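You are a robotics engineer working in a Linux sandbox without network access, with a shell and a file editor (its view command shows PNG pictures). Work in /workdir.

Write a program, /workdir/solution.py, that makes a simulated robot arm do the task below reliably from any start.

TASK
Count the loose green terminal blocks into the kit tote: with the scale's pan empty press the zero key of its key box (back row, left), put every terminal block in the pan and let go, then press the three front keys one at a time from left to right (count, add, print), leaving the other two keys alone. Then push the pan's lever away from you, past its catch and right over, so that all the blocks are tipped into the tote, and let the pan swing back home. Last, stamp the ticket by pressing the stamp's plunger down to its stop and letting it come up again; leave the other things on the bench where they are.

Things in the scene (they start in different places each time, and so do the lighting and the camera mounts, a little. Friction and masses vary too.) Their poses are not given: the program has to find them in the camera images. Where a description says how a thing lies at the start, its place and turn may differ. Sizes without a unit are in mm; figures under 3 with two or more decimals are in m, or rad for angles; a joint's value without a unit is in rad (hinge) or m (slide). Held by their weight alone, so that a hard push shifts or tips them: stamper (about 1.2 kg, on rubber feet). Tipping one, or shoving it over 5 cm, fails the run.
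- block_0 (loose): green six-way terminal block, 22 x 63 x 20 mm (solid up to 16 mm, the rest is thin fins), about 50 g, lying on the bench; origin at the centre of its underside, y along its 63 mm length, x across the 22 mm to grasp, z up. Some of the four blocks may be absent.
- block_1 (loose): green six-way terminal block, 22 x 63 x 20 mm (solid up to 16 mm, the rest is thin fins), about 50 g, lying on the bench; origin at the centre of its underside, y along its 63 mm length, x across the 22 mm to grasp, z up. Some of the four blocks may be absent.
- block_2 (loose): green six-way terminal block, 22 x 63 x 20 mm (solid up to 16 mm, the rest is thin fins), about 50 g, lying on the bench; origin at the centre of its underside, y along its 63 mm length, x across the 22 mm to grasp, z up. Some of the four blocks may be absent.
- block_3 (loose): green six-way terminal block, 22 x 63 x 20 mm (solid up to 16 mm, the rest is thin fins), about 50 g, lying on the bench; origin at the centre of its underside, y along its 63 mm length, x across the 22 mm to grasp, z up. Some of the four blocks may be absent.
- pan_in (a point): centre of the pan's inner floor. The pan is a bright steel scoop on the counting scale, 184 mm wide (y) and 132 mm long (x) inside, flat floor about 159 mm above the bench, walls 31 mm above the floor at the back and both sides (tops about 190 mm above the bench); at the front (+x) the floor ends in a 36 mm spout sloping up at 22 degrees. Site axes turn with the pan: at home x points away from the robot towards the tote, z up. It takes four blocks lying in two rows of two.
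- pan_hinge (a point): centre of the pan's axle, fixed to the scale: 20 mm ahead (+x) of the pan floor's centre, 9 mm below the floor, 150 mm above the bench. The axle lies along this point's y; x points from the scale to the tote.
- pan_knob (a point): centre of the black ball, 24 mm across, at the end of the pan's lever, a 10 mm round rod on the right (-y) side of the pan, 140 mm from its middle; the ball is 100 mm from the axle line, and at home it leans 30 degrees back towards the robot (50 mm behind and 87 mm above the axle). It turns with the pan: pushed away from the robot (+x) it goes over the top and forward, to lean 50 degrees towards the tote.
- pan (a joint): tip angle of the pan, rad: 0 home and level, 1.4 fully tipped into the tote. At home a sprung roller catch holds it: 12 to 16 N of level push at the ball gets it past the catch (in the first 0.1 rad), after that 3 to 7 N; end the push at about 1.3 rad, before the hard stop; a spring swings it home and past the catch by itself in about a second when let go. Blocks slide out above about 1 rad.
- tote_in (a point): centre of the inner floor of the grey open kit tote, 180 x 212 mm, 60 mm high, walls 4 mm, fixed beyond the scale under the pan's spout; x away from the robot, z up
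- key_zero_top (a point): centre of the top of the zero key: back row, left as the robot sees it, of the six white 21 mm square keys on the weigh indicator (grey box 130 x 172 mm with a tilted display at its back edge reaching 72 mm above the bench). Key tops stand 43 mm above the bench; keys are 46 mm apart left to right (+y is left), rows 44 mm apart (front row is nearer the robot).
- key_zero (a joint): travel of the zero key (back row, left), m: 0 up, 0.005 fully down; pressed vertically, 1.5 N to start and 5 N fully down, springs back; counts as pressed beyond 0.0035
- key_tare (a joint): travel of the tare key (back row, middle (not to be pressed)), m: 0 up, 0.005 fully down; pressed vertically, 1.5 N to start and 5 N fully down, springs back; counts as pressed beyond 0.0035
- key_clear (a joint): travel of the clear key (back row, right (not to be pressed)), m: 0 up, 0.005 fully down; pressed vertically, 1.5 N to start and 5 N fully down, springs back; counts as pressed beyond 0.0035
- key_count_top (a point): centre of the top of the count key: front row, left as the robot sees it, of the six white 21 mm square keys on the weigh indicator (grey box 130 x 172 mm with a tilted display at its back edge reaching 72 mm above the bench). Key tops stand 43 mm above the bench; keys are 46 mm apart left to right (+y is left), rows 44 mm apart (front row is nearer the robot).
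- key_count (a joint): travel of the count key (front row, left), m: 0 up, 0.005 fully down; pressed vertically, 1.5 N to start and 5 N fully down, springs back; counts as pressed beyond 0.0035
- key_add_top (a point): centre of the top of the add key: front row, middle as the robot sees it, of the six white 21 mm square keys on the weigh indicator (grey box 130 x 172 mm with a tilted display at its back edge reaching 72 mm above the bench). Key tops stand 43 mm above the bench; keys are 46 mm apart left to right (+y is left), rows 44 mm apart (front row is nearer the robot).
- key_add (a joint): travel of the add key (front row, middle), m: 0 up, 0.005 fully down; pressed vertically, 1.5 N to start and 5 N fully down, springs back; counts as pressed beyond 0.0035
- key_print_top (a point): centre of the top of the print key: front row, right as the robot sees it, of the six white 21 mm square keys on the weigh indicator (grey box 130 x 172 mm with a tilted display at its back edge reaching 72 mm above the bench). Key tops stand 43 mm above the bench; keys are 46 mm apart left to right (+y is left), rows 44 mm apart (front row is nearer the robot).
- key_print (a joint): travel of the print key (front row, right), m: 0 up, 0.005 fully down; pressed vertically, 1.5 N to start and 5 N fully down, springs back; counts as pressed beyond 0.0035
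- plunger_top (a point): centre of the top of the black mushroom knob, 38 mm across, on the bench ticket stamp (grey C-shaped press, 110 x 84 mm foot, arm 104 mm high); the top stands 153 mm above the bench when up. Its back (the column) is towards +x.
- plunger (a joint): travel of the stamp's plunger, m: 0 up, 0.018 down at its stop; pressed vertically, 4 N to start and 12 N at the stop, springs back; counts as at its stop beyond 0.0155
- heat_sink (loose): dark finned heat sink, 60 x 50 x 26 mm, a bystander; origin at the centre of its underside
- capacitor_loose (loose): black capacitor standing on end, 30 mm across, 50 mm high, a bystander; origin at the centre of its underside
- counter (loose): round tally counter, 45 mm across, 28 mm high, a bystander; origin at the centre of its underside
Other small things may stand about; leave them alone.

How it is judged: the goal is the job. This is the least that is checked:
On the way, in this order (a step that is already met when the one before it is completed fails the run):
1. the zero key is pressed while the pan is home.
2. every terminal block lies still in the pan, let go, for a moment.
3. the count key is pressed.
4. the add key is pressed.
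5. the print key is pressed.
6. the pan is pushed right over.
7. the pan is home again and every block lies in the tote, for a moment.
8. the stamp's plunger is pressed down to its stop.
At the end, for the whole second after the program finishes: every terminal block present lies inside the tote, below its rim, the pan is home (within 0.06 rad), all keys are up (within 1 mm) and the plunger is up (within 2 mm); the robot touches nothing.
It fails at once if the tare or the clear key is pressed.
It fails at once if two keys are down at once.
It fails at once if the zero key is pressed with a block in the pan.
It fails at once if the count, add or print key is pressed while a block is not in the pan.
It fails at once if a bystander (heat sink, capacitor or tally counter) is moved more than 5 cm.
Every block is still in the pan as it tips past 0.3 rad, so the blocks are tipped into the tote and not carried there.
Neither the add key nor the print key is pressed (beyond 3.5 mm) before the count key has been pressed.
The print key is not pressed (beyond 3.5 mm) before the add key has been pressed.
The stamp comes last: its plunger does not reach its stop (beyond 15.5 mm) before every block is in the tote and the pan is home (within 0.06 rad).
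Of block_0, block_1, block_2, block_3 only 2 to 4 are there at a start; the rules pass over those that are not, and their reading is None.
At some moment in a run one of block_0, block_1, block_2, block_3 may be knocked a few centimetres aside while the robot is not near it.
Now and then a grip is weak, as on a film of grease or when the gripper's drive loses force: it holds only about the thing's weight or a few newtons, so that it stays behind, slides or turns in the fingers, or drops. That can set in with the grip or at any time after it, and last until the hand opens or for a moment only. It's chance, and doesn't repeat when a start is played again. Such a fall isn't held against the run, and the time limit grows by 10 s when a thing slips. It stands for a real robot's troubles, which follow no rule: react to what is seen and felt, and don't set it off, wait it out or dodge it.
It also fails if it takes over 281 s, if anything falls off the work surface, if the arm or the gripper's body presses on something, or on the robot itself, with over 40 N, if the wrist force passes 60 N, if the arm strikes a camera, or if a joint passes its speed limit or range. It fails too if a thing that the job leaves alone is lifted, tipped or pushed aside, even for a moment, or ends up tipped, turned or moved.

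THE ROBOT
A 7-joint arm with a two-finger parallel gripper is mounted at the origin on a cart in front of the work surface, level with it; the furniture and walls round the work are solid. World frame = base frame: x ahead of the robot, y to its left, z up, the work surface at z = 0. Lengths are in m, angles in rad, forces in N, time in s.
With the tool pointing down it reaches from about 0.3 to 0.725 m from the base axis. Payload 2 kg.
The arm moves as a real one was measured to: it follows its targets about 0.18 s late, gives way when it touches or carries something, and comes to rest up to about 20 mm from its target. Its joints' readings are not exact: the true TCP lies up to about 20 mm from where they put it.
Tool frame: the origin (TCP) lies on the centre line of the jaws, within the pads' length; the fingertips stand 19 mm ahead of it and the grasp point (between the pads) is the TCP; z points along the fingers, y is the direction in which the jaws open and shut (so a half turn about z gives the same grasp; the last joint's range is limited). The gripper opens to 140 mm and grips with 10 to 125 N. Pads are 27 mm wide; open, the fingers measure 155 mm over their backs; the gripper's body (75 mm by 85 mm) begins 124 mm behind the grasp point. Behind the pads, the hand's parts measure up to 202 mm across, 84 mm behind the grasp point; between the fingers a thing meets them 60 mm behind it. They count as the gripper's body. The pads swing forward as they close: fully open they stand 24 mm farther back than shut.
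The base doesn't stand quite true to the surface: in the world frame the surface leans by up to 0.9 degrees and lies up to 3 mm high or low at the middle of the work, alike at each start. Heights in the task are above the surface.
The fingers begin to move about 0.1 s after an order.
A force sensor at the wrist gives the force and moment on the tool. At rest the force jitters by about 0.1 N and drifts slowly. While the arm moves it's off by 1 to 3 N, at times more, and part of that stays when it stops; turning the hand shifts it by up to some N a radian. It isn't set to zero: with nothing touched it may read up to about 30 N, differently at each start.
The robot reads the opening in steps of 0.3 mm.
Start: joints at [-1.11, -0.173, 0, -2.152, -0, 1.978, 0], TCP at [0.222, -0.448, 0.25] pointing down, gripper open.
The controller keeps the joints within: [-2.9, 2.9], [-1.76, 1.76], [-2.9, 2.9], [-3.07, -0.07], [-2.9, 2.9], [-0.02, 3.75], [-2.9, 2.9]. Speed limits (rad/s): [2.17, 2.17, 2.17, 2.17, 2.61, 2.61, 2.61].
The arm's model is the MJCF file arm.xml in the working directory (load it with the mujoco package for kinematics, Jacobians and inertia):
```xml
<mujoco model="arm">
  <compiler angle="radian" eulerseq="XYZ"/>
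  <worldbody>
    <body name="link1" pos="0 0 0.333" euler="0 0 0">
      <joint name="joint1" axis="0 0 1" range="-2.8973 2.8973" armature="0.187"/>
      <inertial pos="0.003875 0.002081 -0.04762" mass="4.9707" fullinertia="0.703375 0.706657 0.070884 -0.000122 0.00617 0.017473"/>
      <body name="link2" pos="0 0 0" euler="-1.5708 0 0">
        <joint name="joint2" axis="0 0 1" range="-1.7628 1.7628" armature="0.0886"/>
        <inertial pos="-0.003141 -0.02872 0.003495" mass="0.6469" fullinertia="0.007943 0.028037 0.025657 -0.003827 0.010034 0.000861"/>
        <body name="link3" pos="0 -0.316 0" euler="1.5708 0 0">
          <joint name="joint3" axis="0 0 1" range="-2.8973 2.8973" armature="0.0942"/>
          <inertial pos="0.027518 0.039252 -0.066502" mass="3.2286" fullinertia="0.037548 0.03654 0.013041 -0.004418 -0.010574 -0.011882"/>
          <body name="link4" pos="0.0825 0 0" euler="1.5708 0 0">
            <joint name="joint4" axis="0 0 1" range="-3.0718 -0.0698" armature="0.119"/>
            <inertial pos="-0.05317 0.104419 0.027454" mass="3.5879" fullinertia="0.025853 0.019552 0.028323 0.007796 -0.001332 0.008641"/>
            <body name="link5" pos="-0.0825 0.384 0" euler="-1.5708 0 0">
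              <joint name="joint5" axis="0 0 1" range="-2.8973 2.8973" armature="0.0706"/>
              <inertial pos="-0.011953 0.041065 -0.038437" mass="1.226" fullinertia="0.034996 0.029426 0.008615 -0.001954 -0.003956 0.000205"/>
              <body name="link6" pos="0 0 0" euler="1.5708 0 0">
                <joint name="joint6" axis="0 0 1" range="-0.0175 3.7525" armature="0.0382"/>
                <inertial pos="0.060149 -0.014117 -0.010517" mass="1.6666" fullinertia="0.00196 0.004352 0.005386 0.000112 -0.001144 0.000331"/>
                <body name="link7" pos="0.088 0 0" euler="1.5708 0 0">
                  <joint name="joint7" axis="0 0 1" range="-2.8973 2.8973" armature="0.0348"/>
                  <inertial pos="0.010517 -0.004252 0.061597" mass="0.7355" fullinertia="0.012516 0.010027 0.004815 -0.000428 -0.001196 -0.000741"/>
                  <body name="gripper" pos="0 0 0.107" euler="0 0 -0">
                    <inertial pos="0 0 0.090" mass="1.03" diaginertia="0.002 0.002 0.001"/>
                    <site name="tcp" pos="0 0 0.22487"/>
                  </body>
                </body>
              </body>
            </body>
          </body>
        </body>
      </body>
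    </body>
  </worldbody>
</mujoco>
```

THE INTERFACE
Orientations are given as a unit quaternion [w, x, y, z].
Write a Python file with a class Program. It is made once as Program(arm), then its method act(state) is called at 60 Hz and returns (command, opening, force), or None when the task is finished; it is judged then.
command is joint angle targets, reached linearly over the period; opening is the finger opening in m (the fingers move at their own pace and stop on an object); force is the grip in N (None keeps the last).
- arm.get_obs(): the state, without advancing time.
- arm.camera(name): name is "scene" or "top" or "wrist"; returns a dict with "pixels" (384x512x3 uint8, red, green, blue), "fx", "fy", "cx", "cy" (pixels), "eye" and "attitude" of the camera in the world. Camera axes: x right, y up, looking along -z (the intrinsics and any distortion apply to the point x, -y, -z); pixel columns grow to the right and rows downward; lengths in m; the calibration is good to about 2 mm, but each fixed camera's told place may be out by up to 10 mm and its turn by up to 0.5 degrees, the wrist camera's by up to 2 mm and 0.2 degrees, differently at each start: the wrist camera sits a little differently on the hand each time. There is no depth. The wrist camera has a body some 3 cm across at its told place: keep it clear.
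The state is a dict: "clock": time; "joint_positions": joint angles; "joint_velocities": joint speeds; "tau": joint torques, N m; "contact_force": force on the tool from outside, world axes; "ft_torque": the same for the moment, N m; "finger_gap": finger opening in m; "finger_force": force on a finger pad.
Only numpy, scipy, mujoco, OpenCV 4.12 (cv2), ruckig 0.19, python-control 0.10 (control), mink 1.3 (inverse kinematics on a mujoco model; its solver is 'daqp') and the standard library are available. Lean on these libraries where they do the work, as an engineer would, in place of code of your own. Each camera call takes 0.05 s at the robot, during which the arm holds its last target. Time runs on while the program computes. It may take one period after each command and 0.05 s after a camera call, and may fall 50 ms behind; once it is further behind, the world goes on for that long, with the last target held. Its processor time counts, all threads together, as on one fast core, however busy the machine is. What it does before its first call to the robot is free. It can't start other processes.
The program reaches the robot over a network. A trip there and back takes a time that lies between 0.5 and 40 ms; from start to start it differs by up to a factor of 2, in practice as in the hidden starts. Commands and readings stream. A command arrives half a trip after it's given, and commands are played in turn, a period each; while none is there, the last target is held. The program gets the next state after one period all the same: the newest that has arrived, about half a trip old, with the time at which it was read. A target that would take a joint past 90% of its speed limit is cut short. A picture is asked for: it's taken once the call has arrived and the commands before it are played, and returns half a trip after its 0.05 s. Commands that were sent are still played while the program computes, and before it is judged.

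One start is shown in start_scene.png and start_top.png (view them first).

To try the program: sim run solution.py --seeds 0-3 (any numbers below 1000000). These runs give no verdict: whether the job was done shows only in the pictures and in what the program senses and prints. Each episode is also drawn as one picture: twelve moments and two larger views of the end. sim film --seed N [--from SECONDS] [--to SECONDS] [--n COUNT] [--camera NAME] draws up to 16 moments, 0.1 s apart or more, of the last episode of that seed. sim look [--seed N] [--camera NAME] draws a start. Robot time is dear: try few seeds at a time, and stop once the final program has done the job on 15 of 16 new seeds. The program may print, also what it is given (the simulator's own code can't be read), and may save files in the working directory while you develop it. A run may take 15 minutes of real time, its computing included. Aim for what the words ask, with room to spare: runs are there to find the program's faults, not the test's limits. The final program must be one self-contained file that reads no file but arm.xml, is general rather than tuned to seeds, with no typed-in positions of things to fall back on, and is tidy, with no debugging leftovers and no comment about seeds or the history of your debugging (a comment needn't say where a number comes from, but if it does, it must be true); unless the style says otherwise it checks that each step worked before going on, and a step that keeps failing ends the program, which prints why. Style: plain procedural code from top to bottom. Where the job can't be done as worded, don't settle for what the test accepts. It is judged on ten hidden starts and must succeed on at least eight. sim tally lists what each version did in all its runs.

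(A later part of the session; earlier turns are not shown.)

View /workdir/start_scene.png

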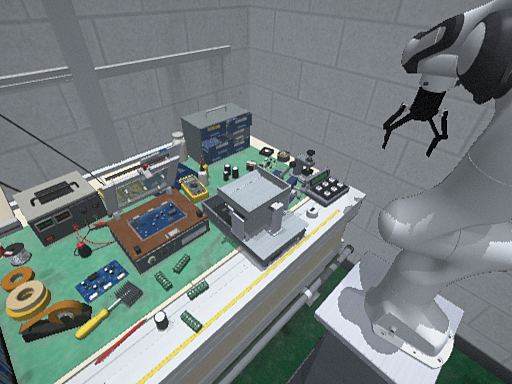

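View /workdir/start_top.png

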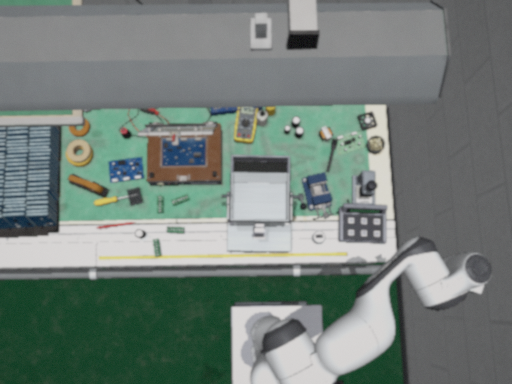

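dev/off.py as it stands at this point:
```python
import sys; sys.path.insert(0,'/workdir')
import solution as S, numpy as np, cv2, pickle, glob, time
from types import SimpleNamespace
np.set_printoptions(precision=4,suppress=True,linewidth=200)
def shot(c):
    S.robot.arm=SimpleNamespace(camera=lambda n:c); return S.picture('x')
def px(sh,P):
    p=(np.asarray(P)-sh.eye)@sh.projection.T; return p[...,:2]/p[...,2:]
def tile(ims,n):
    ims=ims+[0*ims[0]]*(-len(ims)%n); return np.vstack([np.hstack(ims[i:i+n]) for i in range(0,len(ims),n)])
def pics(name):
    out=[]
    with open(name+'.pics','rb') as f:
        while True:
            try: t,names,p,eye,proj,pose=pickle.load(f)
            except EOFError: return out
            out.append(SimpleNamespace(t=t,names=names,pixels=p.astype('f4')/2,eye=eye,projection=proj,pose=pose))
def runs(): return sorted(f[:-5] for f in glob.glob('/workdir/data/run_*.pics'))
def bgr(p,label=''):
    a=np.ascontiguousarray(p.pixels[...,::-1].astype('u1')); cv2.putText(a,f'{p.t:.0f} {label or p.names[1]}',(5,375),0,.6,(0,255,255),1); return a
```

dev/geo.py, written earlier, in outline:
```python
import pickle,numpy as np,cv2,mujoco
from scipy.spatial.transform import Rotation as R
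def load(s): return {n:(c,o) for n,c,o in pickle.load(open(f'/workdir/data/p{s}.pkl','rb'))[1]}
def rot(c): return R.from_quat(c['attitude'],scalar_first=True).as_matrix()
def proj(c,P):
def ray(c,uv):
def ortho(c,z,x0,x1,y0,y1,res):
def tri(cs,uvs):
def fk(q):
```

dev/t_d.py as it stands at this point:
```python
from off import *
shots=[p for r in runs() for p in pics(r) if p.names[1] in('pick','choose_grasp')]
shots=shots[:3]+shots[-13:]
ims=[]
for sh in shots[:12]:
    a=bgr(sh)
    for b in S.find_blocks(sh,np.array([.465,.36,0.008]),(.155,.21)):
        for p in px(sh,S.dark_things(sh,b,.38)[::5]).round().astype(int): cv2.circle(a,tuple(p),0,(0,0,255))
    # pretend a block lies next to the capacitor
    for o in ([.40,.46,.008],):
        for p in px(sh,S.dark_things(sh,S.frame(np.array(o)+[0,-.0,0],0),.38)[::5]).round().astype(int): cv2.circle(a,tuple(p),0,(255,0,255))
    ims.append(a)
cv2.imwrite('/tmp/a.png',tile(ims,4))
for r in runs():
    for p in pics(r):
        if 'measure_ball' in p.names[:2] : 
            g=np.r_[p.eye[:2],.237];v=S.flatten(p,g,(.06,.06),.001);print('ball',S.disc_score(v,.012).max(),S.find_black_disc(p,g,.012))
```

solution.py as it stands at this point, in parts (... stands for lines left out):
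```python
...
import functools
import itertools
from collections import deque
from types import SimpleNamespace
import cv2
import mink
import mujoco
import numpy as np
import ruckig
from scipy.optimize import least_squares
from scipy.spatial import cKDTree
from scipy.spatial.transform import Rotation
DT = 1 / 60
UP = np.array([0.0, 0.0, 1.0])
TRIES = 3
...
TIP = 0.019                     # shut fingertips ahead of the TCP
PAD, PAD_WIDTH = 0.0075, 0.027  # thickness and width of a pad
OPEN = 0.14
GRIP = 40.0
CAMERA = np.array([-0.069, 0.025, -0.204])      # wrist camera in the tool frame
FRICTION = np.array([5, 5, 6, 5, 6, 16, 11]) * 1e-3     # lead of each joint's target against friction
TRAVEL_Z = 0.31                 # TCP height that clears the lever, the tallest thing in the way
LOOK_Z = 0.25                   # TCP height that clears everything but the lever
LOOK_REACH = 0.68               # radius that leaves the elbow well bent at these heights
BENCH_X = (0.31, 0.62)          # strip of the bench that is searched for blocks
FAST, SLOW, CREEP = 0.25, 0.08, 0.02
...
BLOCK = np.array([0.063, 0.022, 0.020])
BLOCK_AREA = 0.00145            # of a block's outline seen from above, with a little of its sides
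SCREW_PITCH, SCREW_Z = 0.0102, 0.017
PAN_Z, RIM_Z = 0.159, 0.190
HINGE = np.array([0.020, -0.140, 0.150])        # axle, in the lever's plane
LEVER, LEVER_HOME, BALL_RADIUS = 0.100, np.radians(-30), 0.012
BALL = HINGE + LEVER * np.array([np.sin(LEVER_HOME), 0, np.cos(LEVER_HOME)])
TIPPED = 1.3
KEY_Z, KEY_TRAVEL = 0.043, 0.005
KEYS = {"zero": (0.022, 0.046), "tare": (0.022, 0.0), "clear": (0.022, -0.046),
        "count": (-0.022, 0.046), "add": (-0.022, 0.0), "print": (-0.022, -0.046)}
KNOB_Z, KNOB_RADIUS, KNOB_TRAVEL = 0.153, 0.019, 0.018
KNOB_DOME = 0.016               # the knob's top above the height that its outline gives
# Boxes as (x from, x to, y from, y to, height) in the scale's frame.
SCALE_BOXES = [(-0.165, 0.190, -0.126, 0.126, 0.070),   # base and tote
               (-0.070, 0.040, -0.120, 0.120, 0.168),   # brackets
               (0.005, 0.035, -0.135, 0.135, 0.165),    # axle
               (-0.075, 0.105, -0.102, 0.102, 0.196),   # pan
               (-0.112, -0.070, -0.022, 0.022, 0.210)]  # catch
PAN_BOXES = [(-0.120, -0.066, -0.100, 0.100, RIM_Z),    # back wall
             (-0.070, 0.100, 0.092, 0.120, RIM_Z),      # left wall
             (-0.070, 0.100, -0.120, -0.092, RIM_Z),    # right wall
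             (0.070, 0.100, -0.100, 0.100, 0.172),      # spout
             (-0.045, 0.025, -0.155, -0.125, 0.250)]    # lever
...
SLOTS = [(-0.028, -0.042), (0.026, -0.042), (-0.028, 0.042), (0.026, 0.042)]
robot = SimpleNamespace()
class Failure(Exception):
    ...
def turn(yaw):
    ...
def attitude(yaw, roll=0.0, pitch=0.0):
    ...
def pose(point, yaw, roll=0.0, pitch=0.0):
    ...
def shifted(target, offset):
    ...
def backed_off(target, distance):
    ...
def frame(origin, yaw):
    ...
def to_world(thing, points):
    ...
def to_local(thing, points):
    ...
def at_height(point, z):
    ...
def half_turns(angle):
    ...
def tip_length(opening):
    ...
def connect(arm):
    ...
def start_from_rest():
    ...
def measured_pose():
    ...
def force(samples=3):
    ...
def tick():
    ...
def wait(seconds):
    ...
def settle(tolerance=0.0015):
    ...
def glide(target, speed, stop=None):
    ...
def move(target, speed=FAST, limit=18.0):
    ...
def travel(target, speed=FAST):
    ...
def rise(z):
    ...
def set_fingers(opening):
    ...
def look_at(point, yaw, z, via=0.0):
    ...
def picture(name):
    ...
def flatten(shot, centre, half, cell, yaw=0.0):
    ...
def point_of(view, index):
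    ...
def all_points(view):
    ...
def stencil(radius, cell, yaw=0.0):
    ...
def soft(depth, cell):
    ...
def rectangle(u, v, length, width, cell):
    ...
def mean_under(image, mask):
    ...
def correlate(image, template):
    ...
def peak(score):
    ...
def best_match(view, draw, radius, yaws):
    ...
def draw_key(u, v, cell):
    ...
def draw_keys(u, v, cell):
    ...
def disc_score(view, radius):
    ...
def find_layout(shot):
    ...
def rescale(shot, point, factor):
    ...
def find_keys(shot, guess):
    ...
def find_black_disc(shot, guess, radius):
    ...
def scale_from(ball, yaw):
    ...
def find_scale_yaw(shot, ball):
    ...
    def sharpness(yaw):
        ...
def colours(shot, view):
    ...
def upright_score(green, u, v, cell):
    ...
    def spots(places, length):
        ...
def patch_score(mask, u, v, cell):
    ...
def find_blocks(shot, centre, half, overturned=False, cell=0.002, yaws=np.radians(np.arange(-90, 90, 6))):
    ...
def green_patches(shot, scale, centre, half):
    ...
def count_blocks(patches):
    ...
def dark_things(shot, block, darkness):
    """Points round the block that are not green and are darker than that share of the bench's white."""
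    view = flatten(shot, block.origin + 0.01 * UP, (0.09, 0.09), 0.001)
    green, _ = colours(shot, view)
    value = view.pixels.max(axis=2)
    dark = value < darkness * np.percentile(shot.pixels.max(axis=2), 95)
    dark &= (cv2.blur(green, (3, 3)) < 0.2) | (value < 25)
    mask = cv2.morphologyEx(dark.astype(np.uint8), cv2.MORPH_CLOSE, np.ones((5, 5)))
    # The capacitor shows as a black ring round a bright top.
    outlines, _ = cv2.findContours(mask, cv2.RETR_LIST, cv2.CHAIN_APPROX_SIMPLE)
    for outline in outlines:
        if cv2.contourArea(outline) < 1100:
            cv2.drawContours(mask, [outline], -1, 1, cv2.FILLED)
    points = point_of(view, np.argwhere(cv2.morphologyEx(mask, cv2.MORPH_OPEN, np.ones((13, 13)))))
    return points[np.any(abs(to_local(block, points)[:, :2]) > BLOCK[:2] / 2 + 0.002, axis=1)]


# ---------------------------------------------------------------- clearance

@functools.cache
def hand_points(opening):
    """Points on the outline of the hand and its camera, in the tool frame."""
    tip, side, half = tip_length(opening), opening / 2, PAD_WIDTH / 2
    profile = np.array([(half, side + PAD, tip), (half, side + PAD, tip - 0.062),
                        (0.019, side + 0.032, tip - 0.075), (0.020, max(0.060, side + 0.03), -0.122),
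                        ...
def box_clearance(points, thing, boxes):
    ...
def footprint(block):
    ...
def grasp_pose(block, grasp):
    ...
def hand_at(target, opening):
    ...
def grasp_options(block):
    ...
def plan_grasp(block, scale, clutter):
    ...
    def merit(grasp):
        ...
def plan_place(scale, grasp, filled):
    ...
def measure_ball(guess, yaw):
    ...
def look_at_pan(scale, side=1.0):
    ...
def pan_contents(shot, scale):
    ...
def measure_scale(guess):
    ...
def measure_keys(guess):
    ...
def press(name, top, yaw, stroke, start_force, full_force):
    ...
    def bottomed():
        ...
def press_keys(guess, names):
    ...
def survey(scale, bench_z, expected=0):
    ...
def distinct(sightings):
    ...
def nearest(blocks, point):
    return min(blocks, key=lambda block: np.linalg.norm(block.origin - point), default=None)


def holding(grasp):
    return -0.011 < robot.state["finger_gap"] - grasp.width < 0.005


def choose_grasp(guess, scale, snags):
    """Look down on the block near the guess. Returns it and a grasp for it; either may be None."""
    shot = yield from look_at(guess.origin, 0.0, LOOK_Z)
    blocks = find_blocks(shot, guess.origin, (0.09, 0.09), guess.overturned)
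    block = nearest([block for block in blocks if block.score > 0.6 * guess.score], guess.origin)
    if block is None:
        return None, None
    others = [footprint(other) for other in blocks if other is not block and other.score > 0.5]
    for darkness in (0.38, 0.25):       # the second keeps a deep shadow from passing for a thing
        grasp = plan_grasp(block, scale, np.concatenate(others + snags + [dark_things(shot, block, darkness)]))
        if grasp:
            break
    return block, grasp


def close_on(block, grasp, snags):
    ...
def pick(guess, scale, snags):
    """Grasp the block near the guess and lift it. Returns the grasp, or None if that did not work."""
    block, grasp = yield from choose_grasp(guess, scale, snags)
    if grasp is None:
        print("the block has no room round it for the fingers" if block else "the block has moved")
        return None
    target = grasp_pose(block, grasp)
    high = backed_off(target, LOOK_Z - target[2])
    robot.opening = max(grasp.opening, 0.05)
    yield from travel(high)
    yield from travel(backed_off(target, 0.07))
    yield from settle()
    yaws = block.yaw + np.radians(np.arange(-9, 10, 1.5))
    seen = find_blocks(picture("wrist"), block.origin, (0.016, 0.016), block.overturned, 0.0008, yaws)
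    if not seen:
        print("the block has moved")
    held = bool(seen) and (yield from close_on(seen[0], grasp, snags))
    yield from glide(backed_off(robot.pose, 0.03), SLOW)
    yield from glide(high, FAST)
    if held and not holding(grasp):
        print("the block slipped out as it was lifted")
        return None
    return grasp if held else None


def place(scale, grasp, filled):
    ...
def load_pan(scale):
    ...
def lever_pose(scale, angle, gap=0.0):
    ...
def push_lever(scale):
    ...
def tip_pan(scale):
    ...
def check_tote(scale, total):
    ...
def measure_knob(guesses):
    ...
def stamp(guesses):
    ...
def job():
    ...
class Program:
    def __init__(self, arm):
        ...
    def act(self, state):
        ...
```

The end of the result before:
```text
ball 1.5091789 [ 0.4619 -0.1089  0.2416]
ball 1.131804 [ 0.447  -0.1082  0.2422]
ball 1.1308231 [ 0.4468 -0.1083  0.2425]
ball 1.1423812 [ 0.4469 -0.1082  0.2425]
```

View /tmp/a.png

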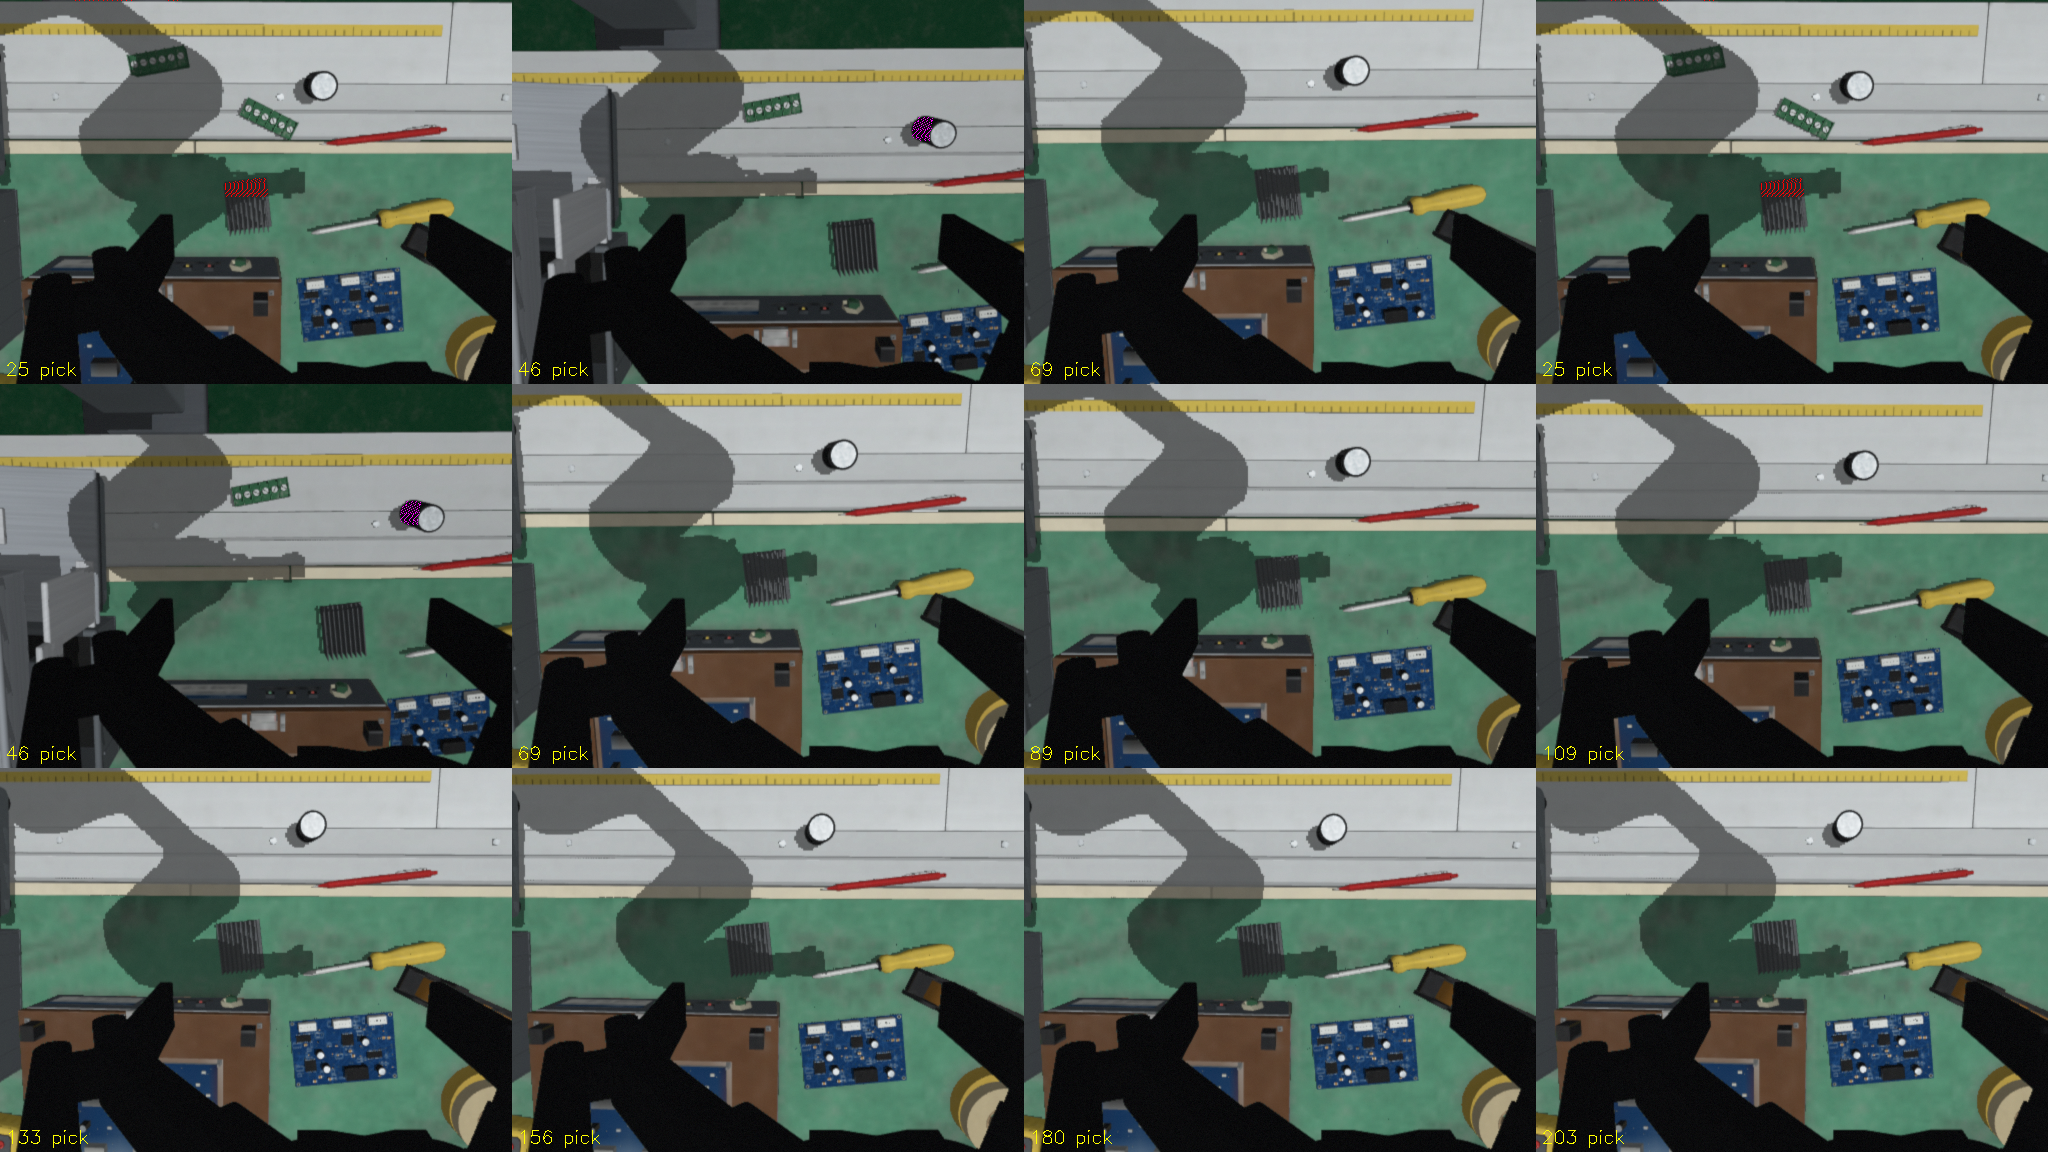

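```bash
cd /workdir && python - <<'E'
s=open('solution.py').read()
def rep(a,b):
    global s
    assert s.count(a)==1,(a,s.count(a)); s=s.replace(a,b)
def span(a,b,new):
    global s
    i=s.index(a); j=s.index(b,i); s=s[:i]+new+s[j:]
span("    # The capacitor shows as","    points = point_of(view, np.argwhere(cv2","")
rep('''# ---------------------------------------------------------------- clearance
''','''def capacitor_top(shot, block):
    """Points of the capacitor's top, a bright disc in a thin black ring, if it is near the block."""
    view = flatten(shot, block.origin + CAPACITOR_Z * UP, (0.09, 0.09), 0.001)
    view.light = -view.light
    score, points = disc_score(view, CAPACITOR_RADIUS / 1.45), all_points(view)
    near = np.linalg.norm(points - point_of(view, peak(score)), axis=-1) < CAPACITOR_RADIUS + 0.002
    return points[near & (score.max() > 0.3)]


# ---------------------------------------------------------------- clearance
''')
rep("# Boxes as (x from","CAPACITOR_Z, CAPACITOR_RADIUS = 0.050, 0.015\n# Boxes as (x from")
rep('''    for darkness in (0.38''','''    others.append(capacitor_top(shot, block))
    for darkness in (0.38''')
open('solution.py','w').write(s)
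E
cat > dev/t_d.py <<'E'
from off import *
from geo import load
shots=[p for r in runs() for p in pics(r) if p.names[1] in('pick','choose_grasp')]
shots=shots[:3]+shots[-4:]+[shot(load(9)['b0'][0])]
ims=[]
for sh in shots:
    sh.t=0;a=bgr(sh,'x');sc=[]
    for x in (.38,.5):
      for y in (.22,.34,.46):
        b=S.frame([x,y,.008],0)
        v=S.flatten(sh,b.origin+.05*S.UP,(.09,.09),.001);v.light=-v.light;sc.append(round(float(S.disc_score(v,.015/1.45).max()),2))
        for p in px(sh,S.dark_things(sh,b,.38)[::5]).round().astype(int): cv2.circle(a,tuple(p),0,(0,0,255))
        for p in px(sh,S.capacitor_top(sh,b)[::3]).round().astype(int): cv2.circle(a,tuple(p),0,(255,0,255))
    print(sc);ims.append(a)
cv2.imwrite('/tmp/a.png',tile(ims,4))
E
python dev/t_d.py
```

View /tmp/a.png

```text
[0.29, 0.21, 0.55, 0.18, 0.27, 0.25]
[0.21, 0.19, 0.43, 0.29, 0.16, 0.18]
[0.27, 0.23, 0.54, 0.2, 0.22, 0.25]
[0.29, 0.18, 0.06, 0.11, 0.15, 0.14]
[0.23, 0.1, 0.63, 0.13, 0.18, 0.21]
[0.11, 0.05, 0.16, 0.15, 0.17, 0.52]
[0.15, 0.11, 0.33, 0.15, 0.13, 0.47]
[0.2, 0.19, 0.39, 0.16, 0.15, 0.48]
```

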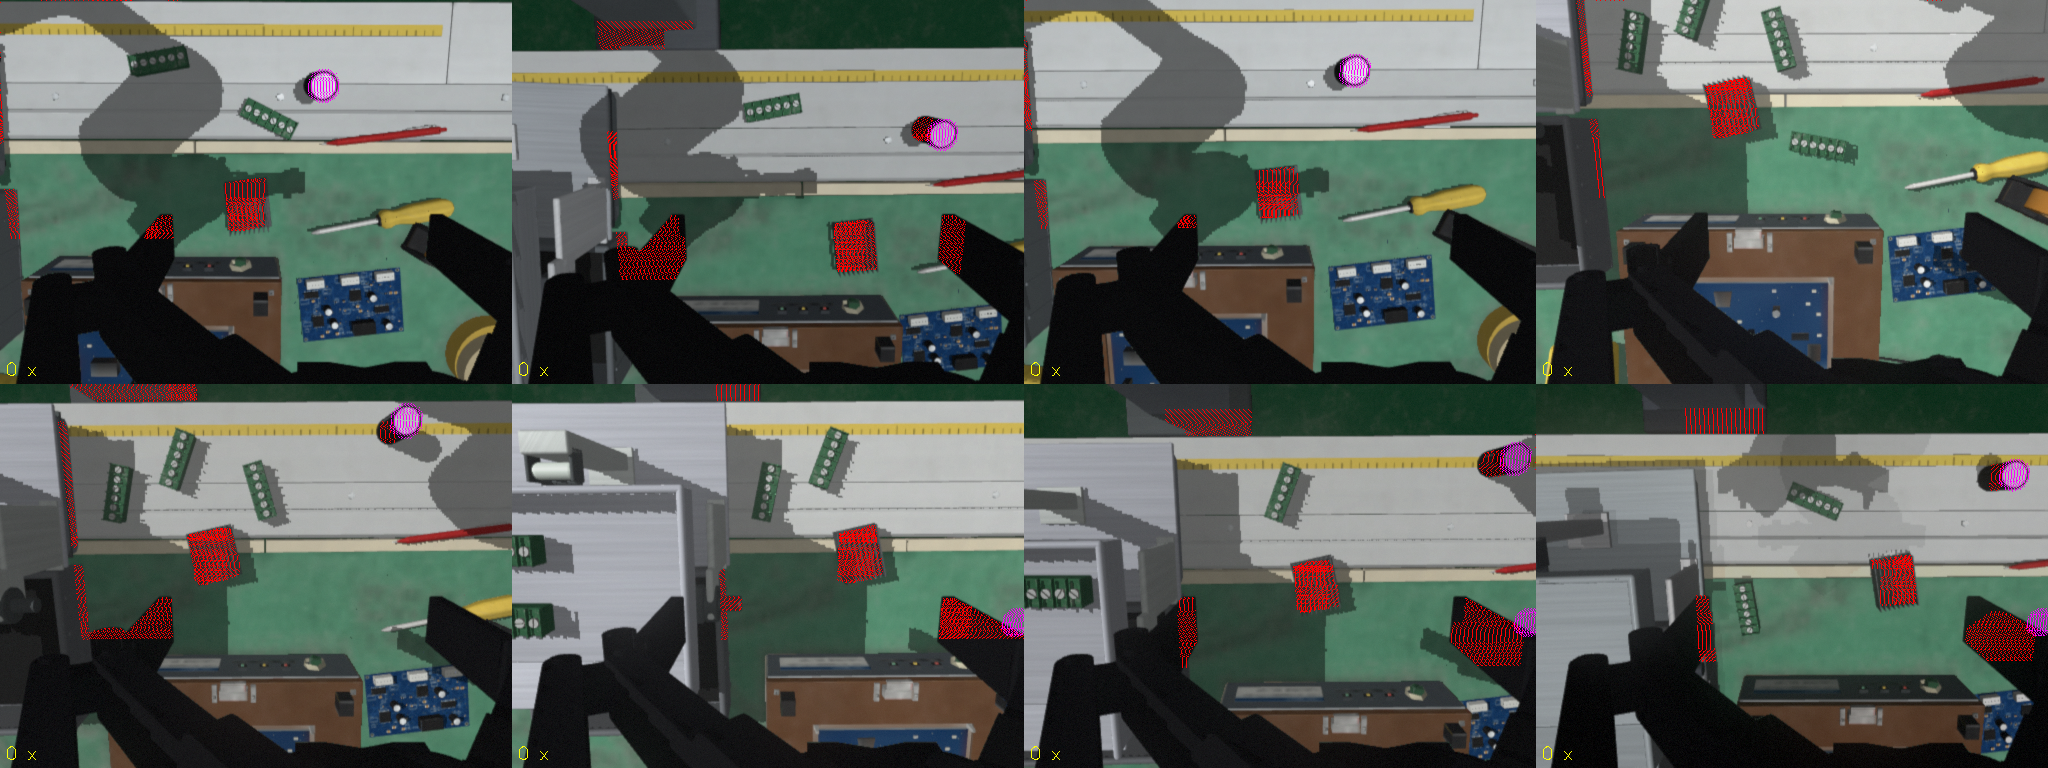

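```bash
cd /workdir && mk(){ cat > dev/f_$1.py <<E
_drops, _until = $2, [0]
$3
def _fault(r, state):
    p = measured_pose()
    if _drops and r[1] == 0.0 and 0.012 < state['finger_gap'] < 0.066 and p[2] > 0.15 and p[1] > -0.05 and p[1] < _drops[0] + 0.03 and state['clock'] > _until[0] + 3:
        if abs(p[1] - robot.pose[1]) > 0.004 or _drops[0] > 0.5:
            print('INJECT drop at', p[:3]); _drops.pop(0); _until[0] = state['clock'] + 0.35; _until[1:] = [state['finger_gap'] + 0.006]
    return (r[0], _until[1], r[2]) if state['clock'] < _until[0] else r
E
cat solution.py dev/rec_tail.py dev/f_$1.py > dev/rec_$1.py; }
mk a "[0.19, 0.16, 0.26, 0.10]" "TIPPED = 1.44"; mk b "[0.9, 0.145, 0.175]" ""
(time sim run dev/rec_a.py --seeds 9 > /tmp/ra.txt 2>&1) 2>/tmp/ta.txt & sleep 3; sim run dev/rec_b.py --seeds 27 > /tmp/rb.txt 2>&1; wait; cat /tmp/ra.txt /tmp/rb.txt /tmp/ta.txt
```

```text
seed 9: stopped at 97.21 s: the arm or the gripper's body pressed on something with over 40 N (gripper body on test_jig_c1) (97.21 s, 11.48 s of it while the program computed)
  peaks (forces smoothed over 0.04 s; joint_speed as a share of its limit): {'wrist_N': 20.66, 'joint_speed': 0.62}
  printed:
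    data/run_1799226322388_94
    [   4.0]   disc [ 0.4805 -0.1076  0.2452]
    [   5.4]   yaw 1.25
    [   5.4]   patches []
    [   9.3]   keys (array([ 0.5486, -0.3389,  0.0536]), np.float64(0.17649991145936586))
    [  13.7] zero key pressed 4.9 mm with 10 N
    [  19.9]   seen [[1.11, 0.77], [1.12, 0.65]]
    [  19.9] 2 blocks on the bench
    [  22.2]   grasp [0.517  0.187  0.0086] 0.99 [1.     1.6755 0.063  0.085  0.     0.     0.     0.28   0.0031 0.009 ]
    [  34.6] INJECT drop at [0.4806 0.22   0.2592]
    [  35.8] the block slipped out on the way
    [  38.8]   patches []
    [  42.6]   seen [[0.78], [0.63]]
    [  42.6]   seen [[0.78, 0.65, 0.37, 0.35], [0.63, 0.58, 0.43]]
    [  47.1]   grasp [0.415  0.367  0.0104] 0.56 [0.     1.6755 0.022  0.044  0.     0.     0.     0.     0.     0.009 ]
    [  60.1] INJECT drop at [0.4803 0.1868 0.2631]
    [  61.2] the block slipped out on the way
    [  63.4]   patches []
    [  67.2]   seen [[0.75], [0.64]]
    [  67.2]   seen [[0.75, 0.74, 0.38], [0.71, 0.64, 0.43]]
    [  71.1]   grasp [0.391  0.273  0.0088] 0.65 [0.     1.1519 0.022  0.044  0.     0.     0.     0.     0.     0.009 ]
    [  81.9] INJECT drop at [0.4205 0.2538 0.2538]
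    [  84.0] the block slipped out on the way
    [  86.1]   patches []
    [  89.9]   seen [[0.55], [0.76]]
    [  89.9]   seen [[0.72, 0.67, 0.36], [0.76, 0.67, 0.36]]
    [  94.1]   grasp [0.519  0.195  0.0063] 0.5 [ 0.      0.5236  0.022   0.044   0.      0.016  -0.24    0.42    0.0041  0.009 ]
seed 9 drawn, picture: /workdir/pics/film_8_9.png
1 run
seed 27: ran (170.4 s, 7.5 s of it while the program computed)
  peaks (forces smoothed over 0.04 s; joint_speed as a share of its limit): {'wrist_N': 21.28, 'joint_speed': 0.73}
  printed:
    data/run_1799226325845_242
    [   4.0]   disc [ 0.4418 -0.1105  0.239 ]
    [   5.5]   yaw -1.25
    [   5.5]   patches []
    [   9.1]   keys (array([ 0.3943, -0.3366,  0.0505]), np.float64(-0.007373734402203678))
    [  13.7] zero key pressed 4.9 mm with 11 N
    [  19.9]   seen [[1.22, 1.11, 1.1], [1.21, 1.18, 1.13]]
    [  19.9] 3 blocks on the bench
    [  21.9]   grasp [0.405  0.4048 0.0024] 1.18 [0.     1.3614 0.022  0.044  0.     0.     0.     0.     0.     0.009 ]
    [  31.0] INJECT drop at [0.4035 0.4066 0.152 ]
    [  31.6] the block slipped out as it was lifted
    [  36.0]   seen [[1.14, 1.12, 1.11], [1.22, 1.18, 1.12]]
    [  38.4]   grasp [0.379  0.4228 0.0024] 1.14 [ 0.     -0.1047  0.022   0.044   0.      0.      0.      0.      0.      0.009 ]
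    [  49.7] INJECT drop at [0.4528 0.1731 0.2549]
    [  50.7] the block slipped out on the way
    [  52.7]   patches [1456]
    [  55.0]   grasp [0.387  0.2068 0.0024] 1.15 [ 0.      0.2094  0.022   0.044   0.      0.     -0.12    0.      0.0007  0.009 ]
    [  66.1] INJECT drop at [0.4592 0.2026 0.2559]
    [  67.2] the block slipped out on the way
    [  69.3]   patches [1543]
    [  73.1]   seen [[1.16], [1.18]]
    [  73.1]   seen [[1.16, 0.76, 0.37], [1.18, 0.76, 0.43, 0.37, 0.36]]
    [  77.3]   grasp [0.493  0.3648 0.0062] 1.21 [1.     1.3614 0.063  0.085  0.     0.     0.     0.     0.002  0.009 ]
    [  97.6]   patches [1524, 1437]
    [  99.8]   grasp [0.407  0.2508 0.0062] 0.76 [0.     0.2094 0.022  0.044  0.     0.     0.     0.     0.     0.009 ]
    [ 118.5]   patches [1565, 1520, 1443]
    [ 122.2]   seen [[], []]
    [ 122.2] 3 blocks in the pan and none left on the bench
    [ 127.7]   keys (array([ 0.3943, -0.3367,  0.0503]), np.float64(-0.00884436339416381))
    [ 132.3] count key pressed 5.2 mm with 11 N
    [ 135.5] add key pressed 5.1 mm with 11 N
    [ 138.7] print key pressed 5.1 mm with 10 N
    [ 142.8]   disc [ 0.4419 -0.1104  0.24  ]
    [ 153.6] lever held over against 4.5 N, 0.6 mm from the end of the push
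    [ 156.1]   disc [ 0.442  -0.1103  0.24  ]
    [ 157.6]   patches []
    [ 159.2]   patches [1680, 2755]
    [ 159.2] pan home and empty at 159.2 s; about 3 blocks in sight in the tote
    [ 162.7]   disc [ 0.5791 -0.3058  0.1445]
    [ 167.7] stamp pressed 18.7 mm with 19 N
    [ 169.1] done: 3 blocks counted, tipped into the tote and stamped
seed 27 drawn, picture: /workdir/pics/film_9_27.png
1 run

real	2m39.998s
user	0m0.033s
sys	0m0.008s
```

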